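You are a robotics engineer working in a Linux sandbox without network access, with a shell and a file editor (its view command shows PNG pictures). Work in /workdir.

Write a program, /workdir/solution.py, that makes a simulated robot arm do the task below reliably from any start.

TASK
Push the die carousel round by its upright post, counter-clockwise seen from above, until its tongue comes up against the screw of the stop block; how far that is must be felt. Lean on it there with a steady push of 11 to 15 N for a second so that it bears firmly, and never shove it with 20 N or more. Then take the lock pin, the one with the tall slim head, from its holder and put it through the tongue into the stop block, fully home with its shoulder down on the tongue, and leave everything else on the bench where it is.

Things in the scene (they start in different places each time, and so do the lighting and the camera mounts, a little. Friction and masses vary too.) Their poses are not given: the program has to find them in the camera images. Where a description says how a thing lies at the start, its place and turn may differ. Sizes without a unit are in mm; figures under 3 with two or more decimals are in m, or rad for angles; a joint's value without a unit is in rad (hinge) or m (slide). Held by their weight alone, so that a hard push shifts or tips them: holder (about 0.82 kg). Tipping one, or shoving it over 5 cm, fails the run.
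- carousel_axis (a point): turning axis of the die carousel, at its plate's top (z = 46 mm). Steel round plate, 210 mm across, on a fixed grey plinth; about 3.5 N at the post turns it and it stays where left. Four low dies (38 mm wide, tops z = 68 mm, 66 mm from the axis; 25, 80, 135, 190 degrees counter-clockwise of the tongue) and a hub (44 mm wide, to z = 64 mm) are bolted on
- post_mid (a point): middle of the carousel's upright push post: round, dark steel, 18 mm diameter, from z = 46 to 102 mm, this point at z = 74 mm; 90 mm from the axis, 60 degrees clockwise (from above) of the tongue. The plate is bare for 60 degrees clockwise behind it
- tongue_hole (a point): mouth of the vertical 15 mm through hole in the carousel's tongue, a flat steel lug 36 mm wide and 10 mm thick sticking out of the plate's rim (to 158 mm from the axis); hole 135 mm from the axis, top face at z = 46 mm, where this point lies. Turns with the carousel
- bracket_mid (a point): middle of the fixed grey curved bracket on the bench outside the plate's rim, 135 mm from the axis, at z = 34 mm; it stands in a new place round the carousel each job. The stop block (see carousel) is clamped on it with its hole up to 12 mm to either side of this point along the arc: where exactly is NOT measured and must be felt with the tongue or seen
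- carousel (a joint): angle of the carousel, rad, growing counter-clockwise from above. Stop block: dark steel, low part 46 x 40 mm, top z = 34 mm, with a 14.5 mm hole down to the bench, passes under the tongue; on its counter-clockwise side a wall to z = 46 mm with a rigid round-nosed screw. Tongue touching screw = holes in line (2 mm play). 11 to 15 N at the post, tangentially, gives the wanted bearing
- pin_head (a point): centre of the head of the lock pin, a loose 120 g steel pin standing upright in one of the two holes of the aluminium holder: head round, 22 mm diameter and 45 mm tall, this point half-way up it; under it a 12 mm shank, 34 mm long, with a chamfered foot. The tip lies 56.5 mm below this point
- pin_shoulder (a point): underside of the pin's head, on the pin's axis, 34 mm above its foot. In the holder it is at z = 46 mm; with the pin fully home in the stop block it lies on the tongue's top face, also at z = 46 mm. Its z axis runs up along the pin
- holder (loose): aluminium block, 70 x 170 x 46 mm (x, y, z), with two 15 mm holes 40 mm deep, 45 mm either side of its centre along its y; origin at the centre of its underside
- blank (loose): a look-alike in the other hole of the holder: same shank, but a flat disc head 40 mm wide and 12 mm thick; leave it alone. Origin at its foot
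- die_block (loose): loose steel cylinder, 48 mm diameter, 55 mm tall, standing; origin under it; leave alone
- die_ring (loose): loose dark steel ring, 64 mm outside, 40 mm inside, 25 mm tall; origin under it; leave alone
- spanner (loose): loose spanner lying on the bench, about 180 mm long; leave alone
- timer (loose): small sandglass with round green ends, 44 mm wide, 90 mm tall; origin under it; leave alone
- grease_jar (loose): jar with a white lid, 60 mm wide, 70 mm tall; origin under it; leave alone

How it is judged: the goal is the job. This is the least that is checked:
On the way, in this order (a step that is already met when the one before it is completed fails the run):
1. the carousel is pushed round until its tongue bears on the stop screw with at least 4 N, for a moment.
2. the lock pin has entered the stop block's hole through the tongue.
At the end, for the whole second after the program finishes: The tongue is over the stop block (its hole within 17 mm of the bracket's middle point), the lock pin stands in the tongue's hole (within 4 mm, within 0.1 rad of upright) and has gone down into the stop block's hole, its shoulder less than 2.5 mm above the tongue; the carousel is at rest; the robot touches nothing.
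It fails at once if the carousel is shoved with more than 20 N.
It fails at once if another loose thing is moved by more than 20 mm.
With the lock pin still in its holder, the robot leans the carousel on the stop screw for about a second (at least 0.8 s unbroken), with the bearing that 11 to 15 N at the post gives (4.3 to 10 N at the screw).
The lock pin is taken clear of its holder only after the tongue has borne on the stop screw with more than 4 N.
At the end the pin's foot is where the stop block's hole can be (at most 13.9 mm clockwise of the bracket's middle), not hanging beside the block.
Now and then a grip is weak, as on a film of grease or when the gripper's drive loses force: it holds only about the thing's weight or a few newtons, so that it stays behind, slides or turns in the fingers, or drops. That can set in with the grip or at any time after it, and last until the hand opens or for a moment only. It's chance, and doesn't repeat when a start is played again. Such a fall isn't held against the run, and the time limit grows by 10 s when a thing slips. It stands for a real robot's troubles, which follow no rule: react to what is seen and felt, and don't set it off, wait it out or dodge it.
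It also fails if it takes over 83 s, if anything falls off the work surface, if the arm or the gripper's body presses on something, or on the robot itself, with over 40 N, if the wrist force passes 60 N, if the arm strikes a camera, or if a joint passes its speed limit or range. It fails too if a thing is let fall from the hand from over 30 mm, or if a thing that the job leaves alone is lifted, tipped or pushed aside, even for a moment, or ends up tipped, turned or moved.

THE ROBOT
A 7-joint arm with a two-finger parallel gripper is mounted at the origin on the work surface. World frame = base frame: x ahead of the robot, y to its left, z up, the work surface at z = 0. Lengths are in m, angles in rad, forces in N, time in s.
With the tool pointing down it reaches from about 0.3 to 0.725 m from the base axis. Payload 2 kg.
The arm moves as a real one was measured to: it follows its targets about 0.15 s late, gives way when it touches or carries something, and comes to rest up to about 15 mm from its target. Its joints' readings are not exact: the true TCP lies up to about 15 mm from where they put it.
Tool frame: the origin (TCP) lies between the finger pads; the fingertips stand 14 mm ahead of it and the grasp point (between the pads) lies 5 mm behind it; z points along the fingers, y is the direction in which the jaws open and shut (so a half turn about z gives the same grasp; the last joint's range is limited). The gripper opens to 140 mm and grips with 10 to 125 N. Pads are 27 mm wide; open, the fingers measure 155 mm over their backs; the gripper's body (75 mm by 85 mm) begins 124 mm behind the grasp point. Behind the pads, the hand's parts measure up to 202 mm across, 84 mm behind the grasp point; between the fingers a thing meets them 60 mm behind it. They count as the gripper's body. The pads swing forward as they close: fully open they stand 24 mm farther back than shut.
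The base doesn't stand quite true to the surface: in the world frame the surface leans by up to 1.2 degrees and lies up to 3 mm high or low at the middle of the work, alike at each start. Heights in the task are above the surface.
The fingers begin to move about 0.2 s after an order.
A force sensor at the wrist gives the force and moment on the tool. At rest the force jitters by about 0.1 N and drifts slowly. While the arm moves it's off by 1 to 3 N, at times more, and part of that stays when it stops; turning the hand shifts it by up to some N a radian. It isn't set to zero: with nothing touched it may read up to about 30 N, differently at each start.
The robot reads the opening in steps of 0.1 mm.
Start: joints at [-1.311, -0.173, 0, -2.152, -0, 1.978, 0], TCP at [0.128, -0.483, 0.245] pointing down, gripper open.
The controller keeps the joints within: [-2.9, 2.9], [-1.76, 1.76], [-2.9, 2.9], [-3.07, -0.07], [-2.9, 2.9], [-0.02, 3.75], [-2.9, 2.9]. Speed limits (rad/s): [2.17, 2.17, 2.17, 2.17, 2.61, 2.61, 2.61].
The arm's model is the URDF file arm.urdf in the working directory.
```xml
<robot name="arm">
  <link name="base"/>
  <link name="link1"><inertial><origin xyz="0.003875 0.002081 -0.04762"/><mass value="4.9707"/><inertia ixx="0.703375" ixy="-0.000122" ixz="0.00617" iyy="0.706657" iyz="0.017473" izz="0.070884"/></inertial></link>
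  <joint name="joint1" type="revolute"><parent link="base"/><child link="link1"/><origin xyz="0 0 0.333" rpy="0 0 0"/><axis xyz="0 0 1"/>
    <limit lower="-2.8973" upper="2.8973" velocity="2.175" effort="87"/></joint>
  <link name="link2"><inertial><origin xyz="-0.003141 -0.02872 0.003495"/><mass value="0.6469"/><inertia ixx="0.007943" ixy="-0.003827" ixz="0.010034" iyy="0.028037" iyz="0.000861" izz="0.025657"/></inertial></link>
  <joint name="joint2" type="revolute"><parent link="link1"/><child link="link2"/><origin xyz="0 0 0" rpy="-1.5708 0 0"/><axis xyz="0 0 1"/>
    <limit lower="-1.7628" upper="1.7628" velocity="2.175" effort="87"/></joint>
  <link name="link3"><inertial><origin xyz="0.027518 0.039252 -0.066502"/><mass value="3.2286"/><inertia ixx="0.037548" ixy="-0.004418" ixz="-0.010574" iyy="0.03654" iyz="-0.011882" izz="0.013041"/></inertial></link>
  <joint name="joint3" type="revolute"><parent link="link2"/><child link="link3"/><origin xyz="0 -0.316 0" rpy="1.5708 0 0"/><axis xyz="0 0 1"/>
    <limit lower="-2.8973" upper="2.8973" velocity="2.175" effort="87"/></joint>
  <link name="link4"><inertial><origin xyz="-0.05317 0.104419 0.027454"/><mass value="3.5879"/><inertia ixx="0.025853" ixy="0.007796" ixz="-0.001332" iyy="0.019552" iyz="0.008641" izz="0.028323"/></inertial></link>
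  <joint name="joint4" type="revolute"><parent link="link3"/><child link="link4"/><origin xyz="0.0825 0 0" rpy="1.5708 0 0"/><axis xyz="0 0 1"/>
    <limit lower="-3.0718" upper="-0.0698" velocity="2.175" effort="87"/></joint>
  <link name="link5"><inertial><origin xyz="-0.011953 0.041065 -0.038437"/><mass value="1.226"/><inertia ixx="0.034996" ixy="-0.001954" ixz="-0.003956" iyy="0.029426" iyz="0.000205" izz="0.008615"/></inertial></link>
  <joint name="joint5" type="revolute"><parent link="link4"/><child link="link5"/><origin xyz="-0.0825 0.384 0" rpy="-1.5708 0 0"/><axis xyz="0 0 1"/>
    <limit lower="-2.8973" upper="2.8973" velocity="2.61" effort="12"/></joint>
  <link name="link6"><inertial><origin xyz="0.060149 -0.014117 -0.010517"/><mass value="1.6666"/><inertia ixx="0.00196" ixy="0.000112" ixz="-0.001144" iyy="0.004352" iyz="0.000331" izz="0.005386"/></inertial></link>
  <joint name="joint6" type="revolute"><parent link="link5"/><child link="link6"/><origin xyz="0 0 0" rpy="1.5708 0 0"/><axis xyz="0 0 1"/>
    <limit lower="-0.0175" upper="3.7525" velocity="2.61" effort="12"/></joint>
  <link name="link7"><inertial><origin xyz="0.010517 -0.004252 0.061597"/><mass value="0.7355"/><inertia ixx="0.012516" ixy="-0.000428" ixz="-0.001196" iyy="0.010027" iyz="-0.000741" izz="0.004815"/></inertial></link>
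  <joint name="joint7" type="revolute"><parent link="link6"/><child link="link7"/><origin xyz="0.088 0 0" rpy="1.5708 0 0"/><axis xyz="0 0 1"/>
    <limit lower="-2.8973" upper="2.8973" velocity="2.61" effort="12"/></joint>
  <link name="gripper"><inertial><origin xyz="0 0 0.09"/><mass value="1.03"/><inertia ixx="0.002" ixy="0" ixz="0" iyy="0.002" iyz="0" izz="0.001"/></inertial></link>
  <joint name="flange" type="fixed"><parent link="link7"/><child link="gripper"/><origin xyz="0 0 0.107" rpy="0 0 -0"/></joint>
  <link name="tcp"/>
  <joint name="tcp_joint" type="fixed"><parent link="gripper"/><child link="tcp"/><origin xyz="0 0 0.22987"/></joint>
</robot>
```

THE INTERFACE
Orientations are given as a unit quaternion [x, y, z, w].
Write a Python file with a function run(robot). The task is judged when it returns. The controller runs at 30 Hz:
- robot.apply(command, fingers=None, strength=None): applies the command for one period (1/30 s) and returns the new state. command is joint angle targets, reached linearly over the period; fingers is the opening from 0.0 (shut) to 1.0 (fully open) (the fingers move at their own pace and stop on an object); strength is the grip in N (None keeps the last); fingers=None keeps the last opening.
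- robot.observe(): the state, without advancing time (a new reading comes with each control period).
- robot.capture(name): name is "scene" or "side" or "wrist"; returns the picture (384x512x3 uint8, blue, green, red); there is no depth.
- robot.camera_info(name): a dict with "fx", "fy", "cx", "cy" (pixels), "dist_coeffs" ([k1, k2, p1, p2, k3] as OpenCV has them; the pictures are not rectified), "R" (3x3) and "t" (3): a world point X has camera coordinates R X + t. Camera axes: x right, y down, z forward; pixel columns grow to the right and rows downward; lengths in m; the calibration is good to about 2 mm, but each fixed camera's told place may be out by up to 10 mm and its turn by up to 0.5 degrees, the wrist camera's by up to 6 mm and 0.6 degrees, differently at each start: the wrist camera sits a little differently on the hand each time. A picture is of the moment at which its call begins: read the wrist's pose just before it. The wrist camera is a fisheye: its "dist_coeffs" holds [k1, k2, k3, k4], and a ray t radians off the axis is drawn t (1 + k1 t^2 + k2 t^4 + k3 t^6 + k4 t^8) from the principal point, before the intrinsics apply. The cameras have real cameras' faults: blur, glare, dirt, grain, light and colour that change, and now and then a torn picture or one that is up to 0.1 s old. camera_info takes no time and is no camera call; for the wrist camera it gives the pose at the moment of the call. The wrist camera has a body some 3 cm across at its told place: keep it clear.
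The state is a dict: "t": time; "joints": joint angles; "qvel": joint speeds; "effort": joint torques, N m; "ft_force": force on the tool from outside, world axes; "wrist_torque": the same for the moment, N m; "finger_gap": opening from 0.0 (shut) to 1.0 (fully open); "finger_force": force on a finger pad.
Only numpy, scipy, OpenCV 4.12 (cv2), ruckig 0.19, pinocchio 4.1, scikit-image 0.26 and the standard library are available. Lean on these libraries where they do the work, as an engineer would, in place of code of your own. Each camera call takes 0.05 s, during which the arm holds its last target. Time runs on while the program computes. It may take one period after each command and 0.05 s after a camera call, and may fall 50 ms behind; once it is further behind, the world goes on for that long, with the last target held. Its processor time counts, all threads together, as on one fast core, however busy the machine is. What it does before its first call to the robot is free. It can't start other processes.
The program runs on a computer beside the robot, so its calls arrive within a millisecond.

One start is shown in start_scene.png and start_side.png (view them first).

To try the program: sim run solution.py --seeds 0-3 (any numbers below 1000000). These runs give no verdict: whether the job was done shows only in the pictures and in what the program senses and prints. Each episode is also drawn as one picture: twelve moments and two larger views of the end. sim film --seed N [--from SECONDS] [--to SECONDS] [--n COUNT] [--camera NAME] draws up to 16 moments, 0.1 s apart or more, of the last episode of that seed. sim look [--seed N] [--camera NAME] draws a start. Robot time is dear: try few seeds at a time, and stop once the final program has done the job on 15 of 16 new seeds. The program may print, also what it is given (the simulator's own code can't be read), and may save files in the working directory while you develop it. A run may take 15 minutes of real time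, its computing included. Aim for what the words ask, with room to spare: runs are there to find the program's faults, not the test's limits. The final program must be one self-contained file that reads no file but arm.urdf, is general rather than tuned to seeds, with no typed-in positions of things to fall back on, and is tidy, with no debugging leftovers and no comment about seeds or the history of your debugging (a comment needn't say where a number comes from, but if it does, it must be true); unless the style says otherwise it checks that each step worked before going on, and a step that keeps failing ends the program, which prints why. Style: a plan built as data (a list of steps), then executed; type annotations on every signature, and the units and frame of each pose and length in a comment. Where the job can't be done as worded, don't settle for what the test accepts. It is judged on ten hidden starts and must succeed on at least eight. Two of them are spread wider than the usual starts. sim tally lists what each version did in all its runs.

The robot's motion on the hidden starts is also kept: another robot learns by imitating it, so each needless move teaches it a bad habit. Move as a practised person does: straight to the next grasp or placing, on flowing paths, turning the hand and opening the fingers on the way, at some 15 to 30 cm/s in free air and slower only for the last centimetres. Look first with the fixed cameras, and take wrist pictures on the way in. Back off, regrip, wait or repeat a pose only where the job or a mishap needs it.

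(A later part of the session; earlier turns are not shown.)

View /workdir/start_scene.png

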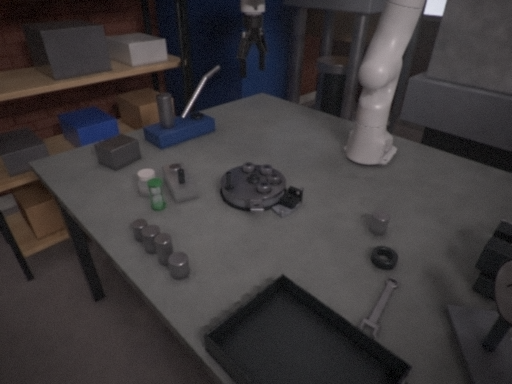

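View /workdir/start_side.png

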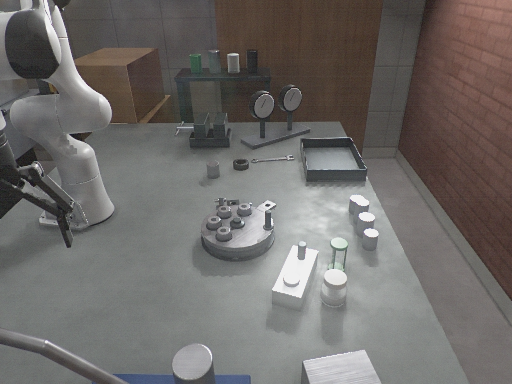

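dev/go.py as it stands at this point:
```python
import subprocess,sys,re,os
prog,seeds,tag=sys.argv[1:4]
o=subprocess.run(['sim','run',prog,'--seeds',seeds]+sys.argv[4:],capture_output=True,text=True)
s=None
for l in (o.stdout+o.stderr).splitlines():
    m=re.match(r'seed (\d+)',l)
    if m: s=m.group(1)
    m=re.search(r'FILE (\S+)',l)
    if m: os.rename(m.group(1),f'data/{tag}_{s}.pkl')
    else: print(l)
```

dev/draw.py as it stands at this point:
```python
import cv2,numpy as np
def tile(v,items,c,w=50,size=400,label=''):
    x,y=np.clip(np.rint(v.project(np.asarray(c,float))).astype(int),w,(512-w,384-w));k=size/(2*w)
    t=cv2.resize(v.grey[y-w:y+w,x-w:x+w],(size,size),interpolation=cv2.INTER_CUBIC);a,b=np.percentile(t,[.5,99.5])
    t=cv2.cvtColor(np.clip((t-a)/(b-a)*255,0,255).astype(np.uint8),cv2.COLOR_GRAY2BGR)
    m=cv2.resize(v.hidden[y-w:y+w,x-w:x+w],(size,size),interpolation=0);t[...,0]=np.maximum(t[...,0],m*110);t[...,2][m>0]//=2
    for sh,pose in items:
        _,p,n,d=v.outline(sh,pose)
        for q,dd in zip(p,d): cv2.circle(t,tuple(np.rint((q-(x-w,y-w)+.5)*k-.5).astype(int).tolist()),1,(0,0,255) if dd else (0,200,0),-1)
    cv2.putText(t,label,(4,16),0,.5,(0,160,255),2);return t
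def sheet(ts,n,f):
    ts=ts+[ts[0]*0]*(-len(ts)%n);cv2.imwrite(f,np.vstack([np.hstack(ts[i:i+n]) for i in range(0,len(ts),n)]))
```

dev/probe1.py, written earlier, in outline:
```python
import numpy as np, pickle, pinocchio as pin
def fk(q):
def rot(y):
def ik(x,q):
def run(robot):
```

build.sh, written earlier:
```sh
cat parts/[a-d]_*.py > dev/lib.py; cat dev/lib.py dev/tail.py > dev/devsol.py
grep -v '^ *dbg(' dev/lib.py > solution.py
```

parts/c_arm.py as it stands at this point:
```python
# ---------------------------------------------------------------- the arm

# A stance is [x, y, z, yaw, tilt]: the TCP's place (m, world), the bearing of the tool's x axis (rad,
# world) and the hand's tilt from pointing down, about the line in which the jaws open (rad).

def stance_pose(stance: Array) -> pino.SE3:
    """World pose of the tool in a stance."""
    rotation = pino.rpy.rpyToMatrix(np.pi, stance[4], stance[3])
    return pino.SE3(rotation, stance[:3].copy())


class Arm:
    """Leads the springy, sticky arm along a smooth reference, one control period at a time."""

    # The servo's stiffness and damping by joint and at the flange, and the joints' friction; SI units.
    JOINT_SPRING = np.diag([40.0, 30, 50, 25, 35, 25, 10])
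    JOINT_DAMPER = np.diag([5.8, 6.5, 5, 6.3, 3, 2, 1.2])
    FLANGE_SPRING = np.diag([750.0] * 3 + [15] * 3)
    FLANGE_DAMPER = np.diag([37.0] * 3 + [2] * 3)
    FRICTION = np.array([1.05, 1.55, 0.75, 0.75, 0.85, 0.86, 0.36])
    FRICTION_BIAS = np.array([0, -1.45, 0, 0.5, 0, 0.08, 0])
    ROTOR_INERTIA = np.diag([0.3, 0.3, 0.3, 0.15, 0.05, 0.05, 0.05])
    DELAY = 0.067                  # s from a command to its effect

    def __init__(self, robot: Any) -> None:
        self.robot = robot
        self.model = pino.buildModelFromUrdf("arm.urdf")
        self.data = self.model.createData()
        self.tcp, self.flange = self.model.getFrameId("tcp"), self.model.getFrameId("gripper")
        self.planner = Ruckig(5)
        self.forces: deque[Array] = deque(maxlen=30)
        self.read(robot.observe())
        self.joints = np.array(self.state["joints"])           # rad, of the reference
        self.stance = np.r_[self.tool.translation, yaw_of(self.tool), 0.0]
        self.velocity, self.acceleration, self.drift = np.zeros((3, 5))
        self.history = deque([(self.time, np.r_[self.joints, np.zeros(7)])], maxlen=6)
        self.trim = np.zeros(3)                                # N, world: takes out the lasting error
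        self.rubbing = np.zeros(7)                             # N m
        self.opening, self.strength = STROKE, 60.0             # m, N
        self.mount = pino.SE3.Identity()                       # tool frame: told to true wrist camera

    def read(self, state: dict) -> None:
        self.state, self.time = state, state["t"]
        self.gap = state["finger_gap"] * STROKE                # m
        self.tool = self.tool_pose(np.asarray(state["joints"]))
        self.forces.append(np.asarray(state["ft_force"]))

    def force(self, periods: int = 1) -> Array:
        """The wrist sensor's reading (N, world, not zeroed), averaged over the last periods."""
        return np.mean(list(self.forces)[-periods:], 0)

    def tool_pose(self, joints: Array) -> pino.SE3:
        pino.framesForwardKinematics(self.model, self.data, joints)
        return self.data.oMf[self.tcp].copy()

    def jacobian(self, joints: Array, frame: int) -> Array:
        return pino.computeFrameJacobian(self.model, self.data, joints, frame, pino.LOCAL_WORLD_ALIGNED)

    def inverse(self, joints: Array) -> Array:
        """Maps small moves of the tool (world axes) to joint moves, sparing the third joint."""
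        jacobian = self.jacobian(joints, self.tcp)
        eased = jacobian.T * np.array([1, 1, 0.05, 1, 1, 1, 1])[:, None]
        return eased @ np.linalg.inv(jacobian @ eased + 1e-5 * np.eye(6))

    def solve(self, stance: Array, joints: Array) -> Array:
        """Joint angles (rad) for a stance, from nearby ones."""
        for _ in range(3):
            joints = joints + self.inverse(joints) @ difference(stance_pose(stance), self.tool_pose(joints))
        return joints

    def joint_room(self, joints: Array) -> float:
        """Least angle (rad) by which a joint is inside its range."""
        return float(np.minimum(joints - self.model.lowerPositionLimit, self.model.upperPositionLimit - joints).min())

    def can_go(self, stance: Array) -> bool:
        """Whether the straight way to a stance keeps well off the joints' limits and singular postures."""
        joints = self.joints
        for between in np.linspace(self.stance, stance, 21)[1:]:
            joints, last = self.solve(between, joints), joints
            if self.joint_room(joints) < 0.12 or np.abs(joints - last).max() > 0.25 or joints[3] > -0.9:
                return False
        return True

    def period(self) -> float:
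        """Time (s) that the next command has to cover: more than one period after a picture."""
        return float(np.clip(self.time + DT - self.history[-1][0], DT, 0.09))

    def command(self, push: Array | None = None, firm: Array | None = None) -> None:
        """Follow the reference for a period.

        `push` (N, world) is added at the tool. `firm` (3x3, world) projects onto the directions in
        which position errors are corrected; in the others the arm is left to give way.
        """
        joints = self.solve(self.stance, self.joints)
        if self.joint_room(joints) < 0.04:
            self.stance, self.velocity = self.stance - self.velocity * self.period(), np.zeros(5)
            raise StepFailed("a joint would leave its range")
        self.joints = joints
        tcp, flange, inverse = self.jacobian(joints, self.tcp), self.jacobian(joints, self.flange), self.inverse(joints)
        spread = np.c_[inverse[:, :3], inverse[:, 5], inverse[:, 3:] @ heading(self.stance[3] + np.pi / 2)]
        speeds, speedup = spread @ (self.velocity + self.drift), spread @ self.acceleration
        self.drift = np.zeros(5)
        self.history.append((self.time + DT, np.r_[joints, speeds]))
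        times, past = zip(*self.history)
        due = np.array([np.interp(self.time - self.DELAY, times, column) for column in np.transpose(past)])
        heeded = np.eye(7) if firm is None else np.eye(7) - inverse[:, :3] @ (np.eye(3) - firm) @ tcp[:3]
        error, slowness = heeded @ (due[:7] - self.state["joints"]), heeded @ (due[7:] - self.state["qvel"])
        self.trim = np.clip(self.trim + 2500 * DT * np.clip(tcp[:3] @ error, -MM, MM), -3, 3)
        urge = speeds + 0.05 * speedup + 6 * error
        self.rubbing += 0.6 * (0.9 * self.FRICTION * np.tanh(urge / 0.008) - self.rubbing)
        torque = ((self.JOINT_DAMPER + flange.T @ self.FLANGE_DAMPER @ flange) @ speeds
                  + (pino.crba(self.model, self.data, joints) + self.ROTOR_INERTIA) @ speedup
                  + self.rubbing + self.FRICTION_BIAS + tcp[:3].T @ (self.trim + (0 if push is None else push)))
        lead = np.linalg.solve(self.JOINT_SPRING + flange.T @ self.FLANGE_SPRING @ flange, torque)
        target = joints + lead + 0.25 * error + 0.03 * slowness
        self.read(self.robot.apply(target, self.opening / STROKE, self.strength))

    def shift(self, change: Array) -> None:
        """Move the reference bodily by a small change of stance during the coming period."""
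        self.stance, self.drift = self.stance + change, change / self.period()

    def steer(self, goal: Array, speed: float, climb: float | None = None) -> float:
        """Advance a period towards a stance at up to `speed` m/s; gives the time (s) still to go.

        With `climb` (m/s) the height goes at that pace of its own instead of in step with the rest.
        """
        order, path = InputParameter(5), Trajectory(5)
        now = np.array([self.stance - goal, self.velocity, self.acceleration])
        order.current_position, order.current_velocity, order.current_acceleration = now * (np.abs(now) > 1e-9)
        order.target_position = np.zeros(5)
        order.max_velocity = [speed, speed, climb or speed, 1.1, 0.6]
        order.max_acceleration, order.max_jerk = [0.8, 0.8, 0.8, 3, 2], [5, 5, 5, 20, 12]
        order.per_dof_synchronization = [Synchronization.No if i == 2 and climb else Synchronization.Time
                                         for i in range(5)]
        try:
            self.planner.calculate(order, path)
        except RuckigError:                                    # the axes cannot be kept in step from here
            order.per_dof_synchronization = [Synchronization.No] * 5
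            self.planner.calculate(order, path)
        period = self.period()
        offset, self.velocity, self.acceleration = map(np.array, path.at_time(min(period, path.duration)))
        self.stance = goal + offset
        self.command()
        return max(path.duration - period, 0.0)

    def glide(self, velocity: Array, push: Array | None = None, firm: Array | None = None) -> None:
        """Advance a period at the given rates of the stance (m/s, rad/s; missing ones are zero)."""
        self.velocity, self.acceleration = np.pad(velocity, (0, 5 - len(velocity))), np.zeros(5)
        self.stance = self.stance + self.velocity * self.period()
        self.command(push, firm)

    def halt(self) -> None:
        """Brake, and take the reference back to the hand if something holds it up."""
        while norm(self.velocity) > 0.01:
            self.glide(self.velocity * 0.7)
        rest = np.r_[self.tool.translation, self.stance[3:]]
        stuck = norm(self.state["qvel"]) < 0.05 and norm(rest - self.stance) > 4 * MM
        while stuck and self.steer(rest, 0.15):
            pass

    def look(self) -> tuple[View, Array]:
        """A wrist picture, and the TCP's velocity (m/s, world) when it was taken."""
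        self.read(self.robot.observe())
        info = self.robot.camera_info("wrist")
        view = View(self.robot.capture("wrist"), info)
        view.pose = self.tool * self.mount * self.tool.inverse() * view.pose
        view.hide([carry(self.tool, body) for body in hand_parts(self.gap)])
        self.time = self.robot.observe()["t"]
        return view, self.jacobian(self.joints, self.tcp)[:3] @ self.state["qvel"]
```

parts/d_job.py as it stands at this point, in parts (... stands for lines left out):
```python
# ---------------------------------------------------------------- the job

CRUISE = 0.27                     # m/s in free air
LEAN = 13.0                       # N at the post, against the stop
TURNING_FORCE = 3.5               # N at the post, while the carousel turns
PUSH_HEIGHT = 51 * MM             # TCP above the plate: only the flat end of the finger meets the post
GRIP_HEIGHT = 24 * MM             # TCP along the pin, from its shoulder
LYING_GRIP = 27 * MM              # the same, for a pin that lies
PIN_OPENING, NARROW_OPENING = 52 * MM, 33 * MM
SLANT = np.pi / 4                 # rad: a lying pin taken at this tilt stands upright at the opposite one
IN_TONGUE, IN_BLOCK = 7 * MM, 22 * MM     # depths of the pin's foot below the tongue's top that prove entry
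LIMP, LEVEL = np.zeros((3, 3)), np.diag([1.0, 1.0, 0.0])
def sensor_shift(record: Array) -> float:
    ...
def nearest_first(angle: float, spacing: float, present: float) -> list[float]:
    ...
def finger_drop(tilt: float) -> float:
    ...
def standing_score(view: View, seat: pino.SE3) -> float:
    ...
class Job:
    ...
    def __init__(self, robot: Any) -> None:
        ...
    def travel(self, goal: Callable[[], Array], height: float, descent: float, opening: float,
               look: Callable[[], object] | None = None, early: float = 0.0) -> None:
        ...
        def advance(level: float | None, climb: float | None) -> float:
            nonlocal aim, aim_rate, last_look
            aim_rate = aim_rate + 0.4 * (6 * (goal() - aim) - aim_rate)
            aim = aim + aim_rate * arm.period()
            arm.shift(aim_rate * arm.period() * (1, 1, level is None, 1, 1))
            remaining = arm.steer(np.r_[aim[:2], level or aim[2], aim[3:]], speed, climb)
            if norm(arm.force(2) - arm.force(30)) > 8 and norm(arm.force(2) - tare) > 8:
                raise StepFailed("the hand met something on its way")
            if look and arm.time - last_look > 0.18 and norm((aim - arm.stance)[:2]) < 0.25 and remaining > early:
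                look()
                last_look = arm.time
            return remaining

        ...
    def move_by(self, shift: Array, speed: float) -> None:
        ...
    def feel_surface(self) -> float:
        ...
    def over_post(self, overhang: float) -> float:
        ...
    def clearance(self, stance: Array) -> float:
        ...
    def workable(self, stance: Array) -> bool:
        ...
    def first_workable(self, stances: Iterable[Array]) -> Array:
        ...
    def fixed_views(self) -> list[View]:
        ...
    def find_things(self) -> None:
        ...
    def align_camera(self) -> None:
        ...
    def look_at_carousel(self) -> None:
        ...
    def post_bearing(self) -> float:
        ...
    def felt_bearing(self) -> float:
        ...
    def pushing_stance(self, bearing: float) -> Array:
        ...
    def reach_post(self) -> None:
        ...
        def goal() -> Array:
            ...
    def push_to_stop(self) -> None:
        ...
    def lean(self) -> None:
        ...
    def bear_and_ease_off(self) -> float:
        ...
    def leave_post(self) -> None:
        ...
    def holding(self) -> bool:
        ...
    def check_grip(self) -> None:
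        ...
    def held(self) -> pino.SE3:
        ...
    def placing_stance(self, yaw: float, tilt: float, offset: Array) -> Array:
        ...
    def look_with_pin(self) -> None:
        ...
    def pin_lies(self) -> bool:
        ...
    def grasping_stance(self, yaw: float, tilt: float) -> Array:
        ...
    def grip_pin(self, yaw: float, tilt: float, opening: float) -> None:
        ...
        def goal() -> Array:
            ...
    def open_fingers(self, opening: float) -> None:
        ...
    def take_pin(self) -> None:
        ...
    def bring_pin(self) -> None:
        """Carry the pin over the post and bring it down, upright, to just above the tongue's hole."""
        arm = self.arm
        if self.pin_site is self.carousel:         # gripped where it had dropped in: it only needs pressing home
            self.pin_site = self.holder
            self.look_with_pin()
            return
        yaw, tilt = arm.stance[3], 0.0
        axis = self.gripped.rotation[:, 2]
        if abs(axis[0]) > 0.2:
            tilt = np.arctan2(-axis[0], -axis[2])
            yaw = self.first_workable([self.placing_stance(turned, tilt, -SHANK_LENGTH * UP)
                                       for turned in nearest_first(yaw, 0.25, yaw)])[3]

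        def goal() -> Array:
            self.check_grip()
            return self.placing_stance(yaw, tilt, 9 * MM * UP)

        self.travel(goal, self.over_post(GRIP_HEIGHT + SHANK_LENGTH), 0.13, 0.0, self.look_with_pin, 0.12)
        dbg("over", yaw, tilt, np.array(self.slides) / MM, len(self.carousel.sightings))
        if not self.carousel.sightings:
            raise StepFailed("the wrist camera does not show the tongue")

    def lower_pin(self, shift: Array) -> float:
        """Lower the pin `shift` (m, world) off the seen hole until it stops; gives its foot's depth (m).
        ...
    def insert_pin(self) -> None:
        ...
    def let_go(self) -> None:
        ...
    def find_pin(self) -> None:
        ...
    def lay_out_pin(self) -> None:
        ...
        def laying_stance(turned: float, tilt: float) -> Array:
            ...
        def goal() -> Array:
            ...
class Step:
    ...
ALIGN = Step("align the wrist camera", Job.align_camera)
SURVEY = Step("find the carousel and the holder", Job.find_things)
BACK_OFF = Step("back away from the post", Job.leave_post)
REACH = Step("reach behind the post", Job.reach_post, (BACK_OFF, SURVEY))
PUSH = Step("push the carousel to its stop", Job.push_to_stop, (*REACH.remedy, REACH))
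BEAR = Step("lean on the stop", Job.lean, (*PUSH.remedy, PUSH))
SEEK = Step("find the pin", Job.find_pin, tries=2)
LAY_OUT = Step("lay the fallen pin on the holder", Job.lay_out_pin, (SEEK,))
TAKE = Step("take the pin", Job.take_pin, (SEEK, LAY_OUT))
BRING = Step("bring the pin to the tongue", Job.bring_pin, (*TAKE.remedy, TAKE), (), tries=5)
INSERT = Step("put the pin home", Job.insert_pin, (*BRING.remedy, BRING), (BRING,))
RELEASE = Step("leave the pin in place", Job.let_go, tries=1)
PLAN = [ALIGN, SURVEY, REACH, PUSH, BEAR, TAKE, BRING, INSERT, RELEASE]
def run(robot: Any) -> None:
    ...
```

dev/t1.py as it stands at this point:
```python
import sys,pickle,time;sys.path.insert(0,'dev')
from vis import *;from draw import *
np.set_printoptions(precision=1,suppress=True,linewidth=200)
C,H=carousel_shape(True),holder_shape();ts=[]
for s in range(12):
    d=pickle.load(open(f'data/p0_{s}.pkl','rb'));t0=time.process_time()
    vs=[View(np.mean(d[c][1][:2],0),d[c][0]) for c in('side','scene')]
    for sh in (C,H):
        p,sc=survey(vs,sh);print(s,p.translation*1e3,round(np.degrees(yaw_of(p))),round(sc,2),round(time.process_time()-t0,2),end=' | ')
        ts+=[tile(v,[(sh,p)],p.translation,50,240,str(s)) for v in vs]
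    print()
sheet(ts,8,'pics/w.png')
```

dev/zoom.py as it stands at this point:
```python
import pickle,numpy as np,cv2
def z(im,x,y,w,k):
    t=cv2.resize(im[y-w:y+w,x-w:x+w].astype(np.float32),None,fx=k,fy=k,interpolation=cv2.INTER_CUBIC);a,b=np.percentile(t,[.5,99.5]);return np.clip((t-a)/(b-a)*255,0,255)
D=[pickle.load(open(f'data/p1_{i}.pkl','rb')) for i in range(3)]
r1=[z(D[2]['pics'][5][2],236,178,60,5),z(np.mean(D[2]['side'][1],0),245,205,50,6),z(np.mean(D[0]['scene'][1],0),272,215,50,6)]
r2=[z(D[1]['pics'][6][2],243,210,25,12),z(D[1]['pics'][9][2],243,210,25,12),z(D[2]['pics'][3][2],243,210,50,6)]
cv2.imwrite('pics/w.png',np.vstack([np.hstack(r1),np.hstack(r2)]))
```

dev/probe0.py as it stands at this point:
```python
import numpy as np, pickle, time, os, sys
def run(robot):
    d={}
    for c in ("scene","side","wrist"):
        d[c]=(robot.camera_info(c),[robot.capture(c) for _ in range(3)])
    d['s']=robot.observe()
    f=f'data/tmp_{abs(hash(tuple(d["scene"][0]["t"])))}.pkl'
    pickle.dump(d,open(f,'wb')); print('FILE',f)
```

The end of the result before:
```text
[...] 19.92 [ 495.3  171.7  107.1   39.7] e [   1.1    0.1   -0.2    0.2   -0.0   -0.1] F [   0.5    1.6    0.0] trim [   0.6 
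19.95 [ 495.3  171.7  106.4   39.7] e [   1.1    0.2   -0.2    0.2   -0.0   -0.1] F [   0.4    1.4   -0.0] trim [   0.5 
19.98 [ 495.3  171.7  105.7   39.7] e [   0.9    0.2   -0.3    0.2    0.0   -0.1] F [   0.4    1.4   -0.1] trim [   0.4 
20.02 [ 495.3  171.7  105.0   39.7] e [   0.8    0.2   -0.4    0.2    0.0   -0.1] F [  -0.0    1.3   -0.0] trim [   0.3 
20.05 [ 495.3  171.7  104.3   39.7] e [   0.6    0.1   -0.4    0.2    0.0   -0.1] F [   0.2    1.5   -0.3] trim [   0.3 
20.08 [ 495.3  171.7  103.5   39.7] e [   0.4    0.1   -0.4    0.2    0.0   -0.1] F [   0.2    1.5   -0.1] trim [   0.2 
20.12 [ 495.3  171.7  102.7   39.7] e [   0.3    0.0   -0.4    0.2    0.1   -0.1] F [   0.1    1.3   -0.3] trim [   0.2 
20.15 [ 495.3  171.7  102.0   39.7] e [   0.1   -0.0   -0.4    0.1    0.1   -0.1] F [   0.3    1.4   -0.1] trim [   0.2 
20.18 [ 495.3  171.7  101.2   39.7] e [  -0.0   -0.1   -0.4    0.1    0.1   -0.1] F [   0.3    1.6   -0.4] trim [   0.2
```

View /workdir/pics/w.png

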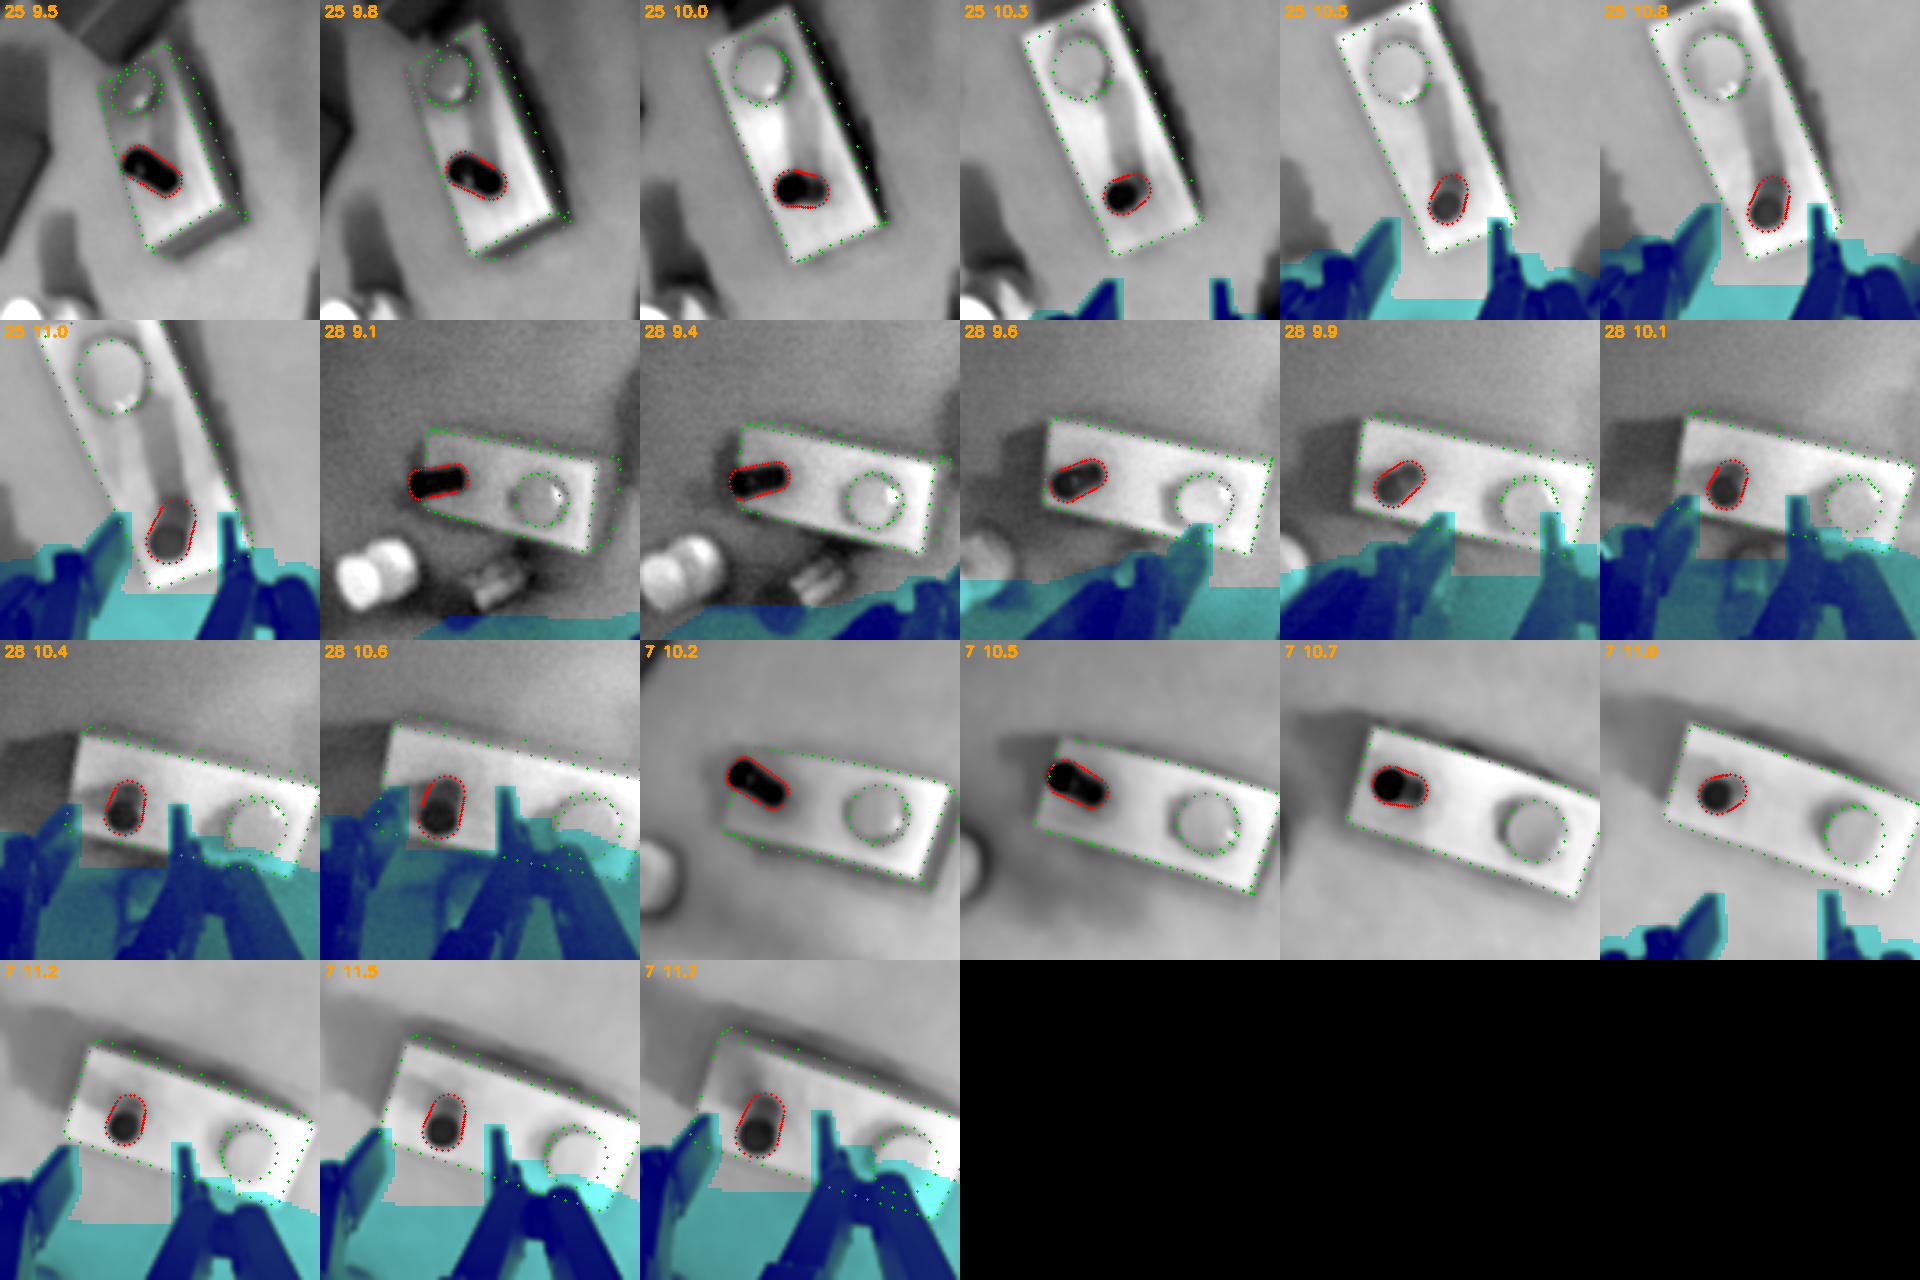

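```bash
cd /workdir; python3 - <<'E'
def between(s,a,b,new): i=s.index(a);j=s.index(b,i) if b else len(s);return s[:i]+new+s[j:]
def rep(s,a,b): assert a in s,a; return s.replace(a,b)
p='parts/c_arm.py';s=open(p).read()
s=rep(s,"target = joints + lead + 0.25 * error + 0.03 * slowness","target = joints + lead + 0.25 * error + 0.03 * slowness + speeds * self.pause / 2\n        self.pause = 0.0")
s=rep(s,"        self.opening, self.strength =","        self.pause = 0.0                                       # s the next command will be held for a picture\n        self.opening, self.strength =")
open(p,'w').write(s)
p='parts/d_job.py';s=open(p).read()
s=rep(s,"            remaining = arm.steer(np.r_[aim[:2], level","            looking = look is not None and arm.time - last_look > 0.15 and norm((aim - arm.stance)[:2]) < 0.2\n            arm.pause = SNAP * looking\n            remaining = arm.steer(np.r_[aim[:2], level")
s=between(s,"            if look and arm.time","                look()","            if looking:\n")
s=rep(s,"(6 * (goal() - aim) - aim_rate)","(np.clip(6 * (goal() - aim), -AIM_RATE, AIM_RATE) - aim_rate)")
s=rep(s,"LEAN = 13.0 ","AIM_RATE = np.array([0.06, 0.06, 0.1, 0.4, 0.4])     # m/s and rad/s at which a move's goal is corrected\nLEAN = 13.0 ")
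s=rep(s,'''does not show the tongue")
''','''does not show the tongue")
        if difference(self.carousel.pose, self.carousel.guess)[5] < -0.15:
            raise StepFailed("the carousel has been knocked off its stop")
''')
open(p,'w').write(s)
p='parts/a_head.py';s=open(p).read()
s=rep(s,"UP = np","SNAP = 0.05                       # s that a picture takes\nUP = np")
open(p,'w').write(s)
p='parts/b_vision.py';s=open(p).read()
s=rep(s,"(48, 100)","(48, 108)")
open(p,'w').write(s)
E
sh dev/build.sh; sed -i 's/for _ in range(3)\]/for _ in range(3 if c=="wrist" else 1)]/' dev/probe0.py; python3 dev/go.py dev/probe0.py 100-147 p0 | tail -1
cat > dev/t5.py <<'E'
import sys,pickle,time;sys.path.insert(0,'dev')
from lib import *;from draw import *;from probe1 import fk
np.set_printoptions(precision=1,suppress=True,linewidth=200,formatter={'float':lambda x:'%6.1f'%x})
C,H=carousel_shape(True),holder_shape();ts=[]
for s in range(100,148):
    d=pickle.load(open(f'data/p0_{s}.pkl','rb'))
    vs=[View(d[c][1][0],d[c][0]) for c in('side','scene')];print(s,end=' ')
    for sh in (C,H):
        p,sc=survey(vs,sh)
        poses=[upright(np.array([0.5,0,DECK]),y) for y in np.radians(np.arange(0,360,8))]
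        tot=np.mean([ndimage.maximum_filter(match(v,sh,poses,(48,108),.006),(3,7,7),mode=('wrap','nearest','nearest')) for v in vs],0);k,i,j=np.unravel_index(tot.argmax(),tot.shape)
        tot=np.roll(tot,4-k,0);tot[:9,max(i-11,0):i+12,max(j-11,0):j+12]=0
        print(p.translation[:2]*1e3,'%4d %.2f/%.2f'%(np.degrees(yaw_of(p)),sc,tot.max()),end=' | ');ts.append(tile(vs[0],[(sh,p)],p.translation,55,160,str(s)))
    st=d['s'];v=View(np.median(d['wrist'][1],0),d['wrist'][0]);T=fk(st['joints']);P=pads_shape(st['finger_gap']*STROKE)
    f=fit(v,P,best_match(match(v,P,[T],(8,8),.0015),[T],.0015)[0],np.diag([.004,.004,.004,0,0,.006]));print(T.actInv(f.pose.translation)*1e3,'%.2f'%f.support)
sheet(ts,12,'pics/w.png')
E
OMP_NUM_THREADS=1 python3 dev/t5.py
```

View /workdir/pics/w.png

```text
48 run
100 [ 498.9  -10.9]   -5 0.33/0.22 | [ 535.9 -321.4] -153 0.50/0.32 | [   4.5    0.3   -0.9] 1.00
101 [ 580.5   11.3]   -1 0.49/0.29 | [ 482.1 -300.0]   19 0.45/0.35 | [   4.2   -0.9   -2.1] 1.00
102 [ 508.6  -20.4]   31 0.48/0.30 | [ 482.2 -285.5] -152 0.48/0.35 | [  -1.1    0.2    4.5] 1.00
103 [ 547.8   61.6]   16 0.44/0.24 | [ 470.2 -459.0]  172 0.44/0.31 | [   3.4   -3.0   -0.4] 1.00
104 [ 540.7  -96.9]  -17 0.36/0.23 | [ 472.0 -400.3]  162 0.36/0.31 | [   3.9    1.0   -1.7] 1.00
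105 [ 575.1    6.3]    9 0.37/0.25 | [ 527.9 -347.1]    4 0.38/0.35 | [   0.2   -5.5   -1.4] 1.00
106 [ 559.9  -87.2]   20 0.37/0.27 | [ 356.2 -393.1]   -2 0.50/0.35 | [   0.4   -0.3   -2.8] 1.00
107 [ 515.4   53.4]    3 0.39/0.27 | [ 412.8 -338.5]  -18 0.47/0.34 | [   0.8   -1.3    1.4] 1.00
108 [ 583.5  -27.9]   53 0.42/0.27 | [ 473.7 -277.2]  173 0.57/0.41 | [   4.8    0.5    2.3] 1.00
109 [ 465.2   68.2]   25 0.43/0.28 | [ 584.7 -395.4]    6 0.47/0.35 | [  -0.9   -5.9   -0.9] 1.00
110 [ 544.7    6.7]    0 0.50/0.30 | [ 626.6 -268.4] -153 0.49/0.35 | [   4.2   -0.2   -3.1] 1.00
111 [ 523.4    2.1]    9 0.37/0.24 | [ 434.5 -281.4]    9 0.46/0.34 | [   3.0   -1.3   -1.0] 1.00
112 [ 546.4   -9.8]   -7 0.44/0.30 | [ 593.7 -346.1]  -10 0.44/0.33 | [   0.7   -3.6   -1.6] 0.97
113 [ 487.9   79.8]   11 0.33/0.22 | [ 554.4 -423.6]  169 0.50/0.32 | [  -4.0   -1.3   -0.0] 1.00
114 [ 565.7  -22.7]   16 0.42/0.25 | [ 463.0 -294.0] -160 0.48/0.34 | [   2.8   -0.1    2.8] 1.00
115 [ 566.3  -27.8]   44 0.40/0.24 | [ 553.1 -297.6]   22 0.44/0.35 | [  -2.0    0.4    5.3] 1.00
116 [ 489.7  -90.0]   39 0.45/0.28 | [ 613.9 -349.9]   10 0.54/0.36 | [  -4.5    3.1    0.6] 1.00
117 [ 516.1   56.7]   25 0.42/0.25 | [ 426.8 -388.1]  -32 0.47/0.35 | [  -1.1   -0.7    5.0] 1.00
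118 [ 486.0  100.0]   -5 0.43/0.27 | [ 461.9 -425.2]  152 0.47/0.37 | [   0.6    1.9    1.3] 1.00
119 [ 503.0   98.5]  -27 0.40/0.26 | [ 526.2 -426.5]  -21 0.43/0.37 | [   6.8   -1.8   -3.3] 1.00
120 [ 540.1 -125.2]   -9 0.44/0.27 | [ 461.8 -394.1] -162 0.50/0.35 | [  -0.0    3.1    1.7] 1.00
121 [ 534.8  -25.8]   27 0.32/0.26 | [ 401.8 -195.3] -165 0.45/0.34 | [  -1.8   -3.6   -1.6] 0.92
122 [ 528.7    5.5]    4 0.37/0.25 | [ 445.0 -296.1]  174 0.55/0.36 | [   2.5   -0.8    2.8] 1.00
123 [ 549.1  -71.2]    1 0.41/0.25 | [ 366.6 -324.8]    8 0.46/0.34 | [   1.8    0.5   -2.9] 1.00
124 [ 514.0   85.3]   62 0.47/0.28 | [ 456.6 -212.4]  172 0.52/0.36 | [   4.4   -0.7    1.9] 1.00
125 [ 468.4    8.1]   -3 0.43/0.30 | [ 550.0 -256.5]    0 0.52/0.39 | [   0.7   -2.1   -1.6] 1.00
126 [ 521.2  -81.0]  -13 0.42/0.28 | [ 507.0 -430.4]  -30 0.45/0.36 | [   1.9    1.4    0.3] 1.00
127 [ 513.1  -50.9]   41 0.40/0.22 | [ 506.3 -291.2]    8 0.38/0.30 | [   2.3    2.1    1.3] 1.00
128 [ 531.0   11.5]   26 0.34/0.24 | [ 567.1 -306.4]   31 0.43/0.29 | [  -3.5   -3.1   -1.4] 1.00
129 [ 478.4 -113.1]   -5 0.35/0.24 | [ 546.7 -377.3]   28 0.41/0.33 | [   3.8    2.4    0.9] 1.00
130 [ 486.9 -189.3]   -6 0.43/0.27 | [ 398.0 -400.9]  -19 0.42/0.34 | [   4.2   -5.5    0.6] 1.00
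131 [ 558.1  -25.0]    1 0.45/0.27 | [ 371.2 -309.1]  176 0.50/0.33 | [  -1.6    1.9    1.6] 1.00
132 [ 468.5   33.0]    5 0.43/0.25 | [ 455.2 -298.3] -175 0.52/0.35 | [   0.7   -2.1   -3.0] 1.00
133 [ 566.7    0.2]   23 0.42/0.25 | [ 531.9 -413.9] -154 0.42/0.33 | [  -2.9    0.2   -2.2] 1.00
134 [ 553.3   49.5]   36 0.38/0.26 | [ 488.1 -331.6]  151 0.51/0.33 | [  -2.2    4.0    2.2] 1.00
135 [ 554.2  -59.9]   30 0.39/0.26 | [ 473.9 -439.4] -161 0.41/0.31 | [   2.4    1.8    3.9] 1.00
136 [ 567.3  -71.4]  -23 0.41/0.26 | [ 413.2 -212.2] -158 0.44/0.34 | [  -0.4    4.9    1.5] 1.00
137 [ 565.9 -150.3]    2 0.37/0.25 | [ 399.2 -420.1]  169 0.47/0.34 | [  -4.7   -2.2    0.4] 1.00
138 [ 492.6  -97.1]   22 0.43/0.24 | [ 570.8 -344.1] -175 0.52/0.36 | [  -1.7    7.3   -1.7] 1.00
139 [ 545.1   71.2]    5 0.36/0.24 | [ 517.4 -249.3] -152 0.52/0.35 | [   4.5    0.8   -2.2] 1.00
140 [ 490.9   -8.3]    4 0.35/0.22 | [ 536.2 -365.7]  -15 0.49/0.35 | [   0.6    1.5   -2.6] 1.00
141 [ 558.3   11.3]  -19 0.36/0.29 | [ 587.8 -348.1]  -29 0.44/0.33 | [   4.5   -1.7   -4.6] 1.00
142 [ 553.1   -6.9]   37 0.37/0.23 | [ 548.3 -283.4] -178 0.42/0.35 | [   4.7   -1.7   -2.1] 1.00
143 [ 522.6   -1.9]   27 0.36/0.26 | [ 453.2 -344.8]  166 0.44/0.35 | [   2.5   -1.1    3.0] 1.00
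144 [ 496.3  -48.6]   -3 0.39/0.28 | [ 468.4 -301.2]   12 0.43/0.39 | [  -0.8    1.1    5.8] 1.00
145 [ 522.0  -96.8]   -5 0.45/0.29 | [ 408.4 -461.8]    6 0.45/0.36 | [   4.3   -1.0   -5.3] 1.00
146 [ 560.6   15.3]   -3 0.33/0.24 | [ 510.2 -374.6]  163 0.40/0.30 | [   3.8   -5.7    0.0] 0.95
147 [ 513.4   37.3]  -14 0.44/0.25 | [ 345.1 -394.8]  -42 0.43/0.37 | [   1.5   -1.5    3.8] 1.00
```

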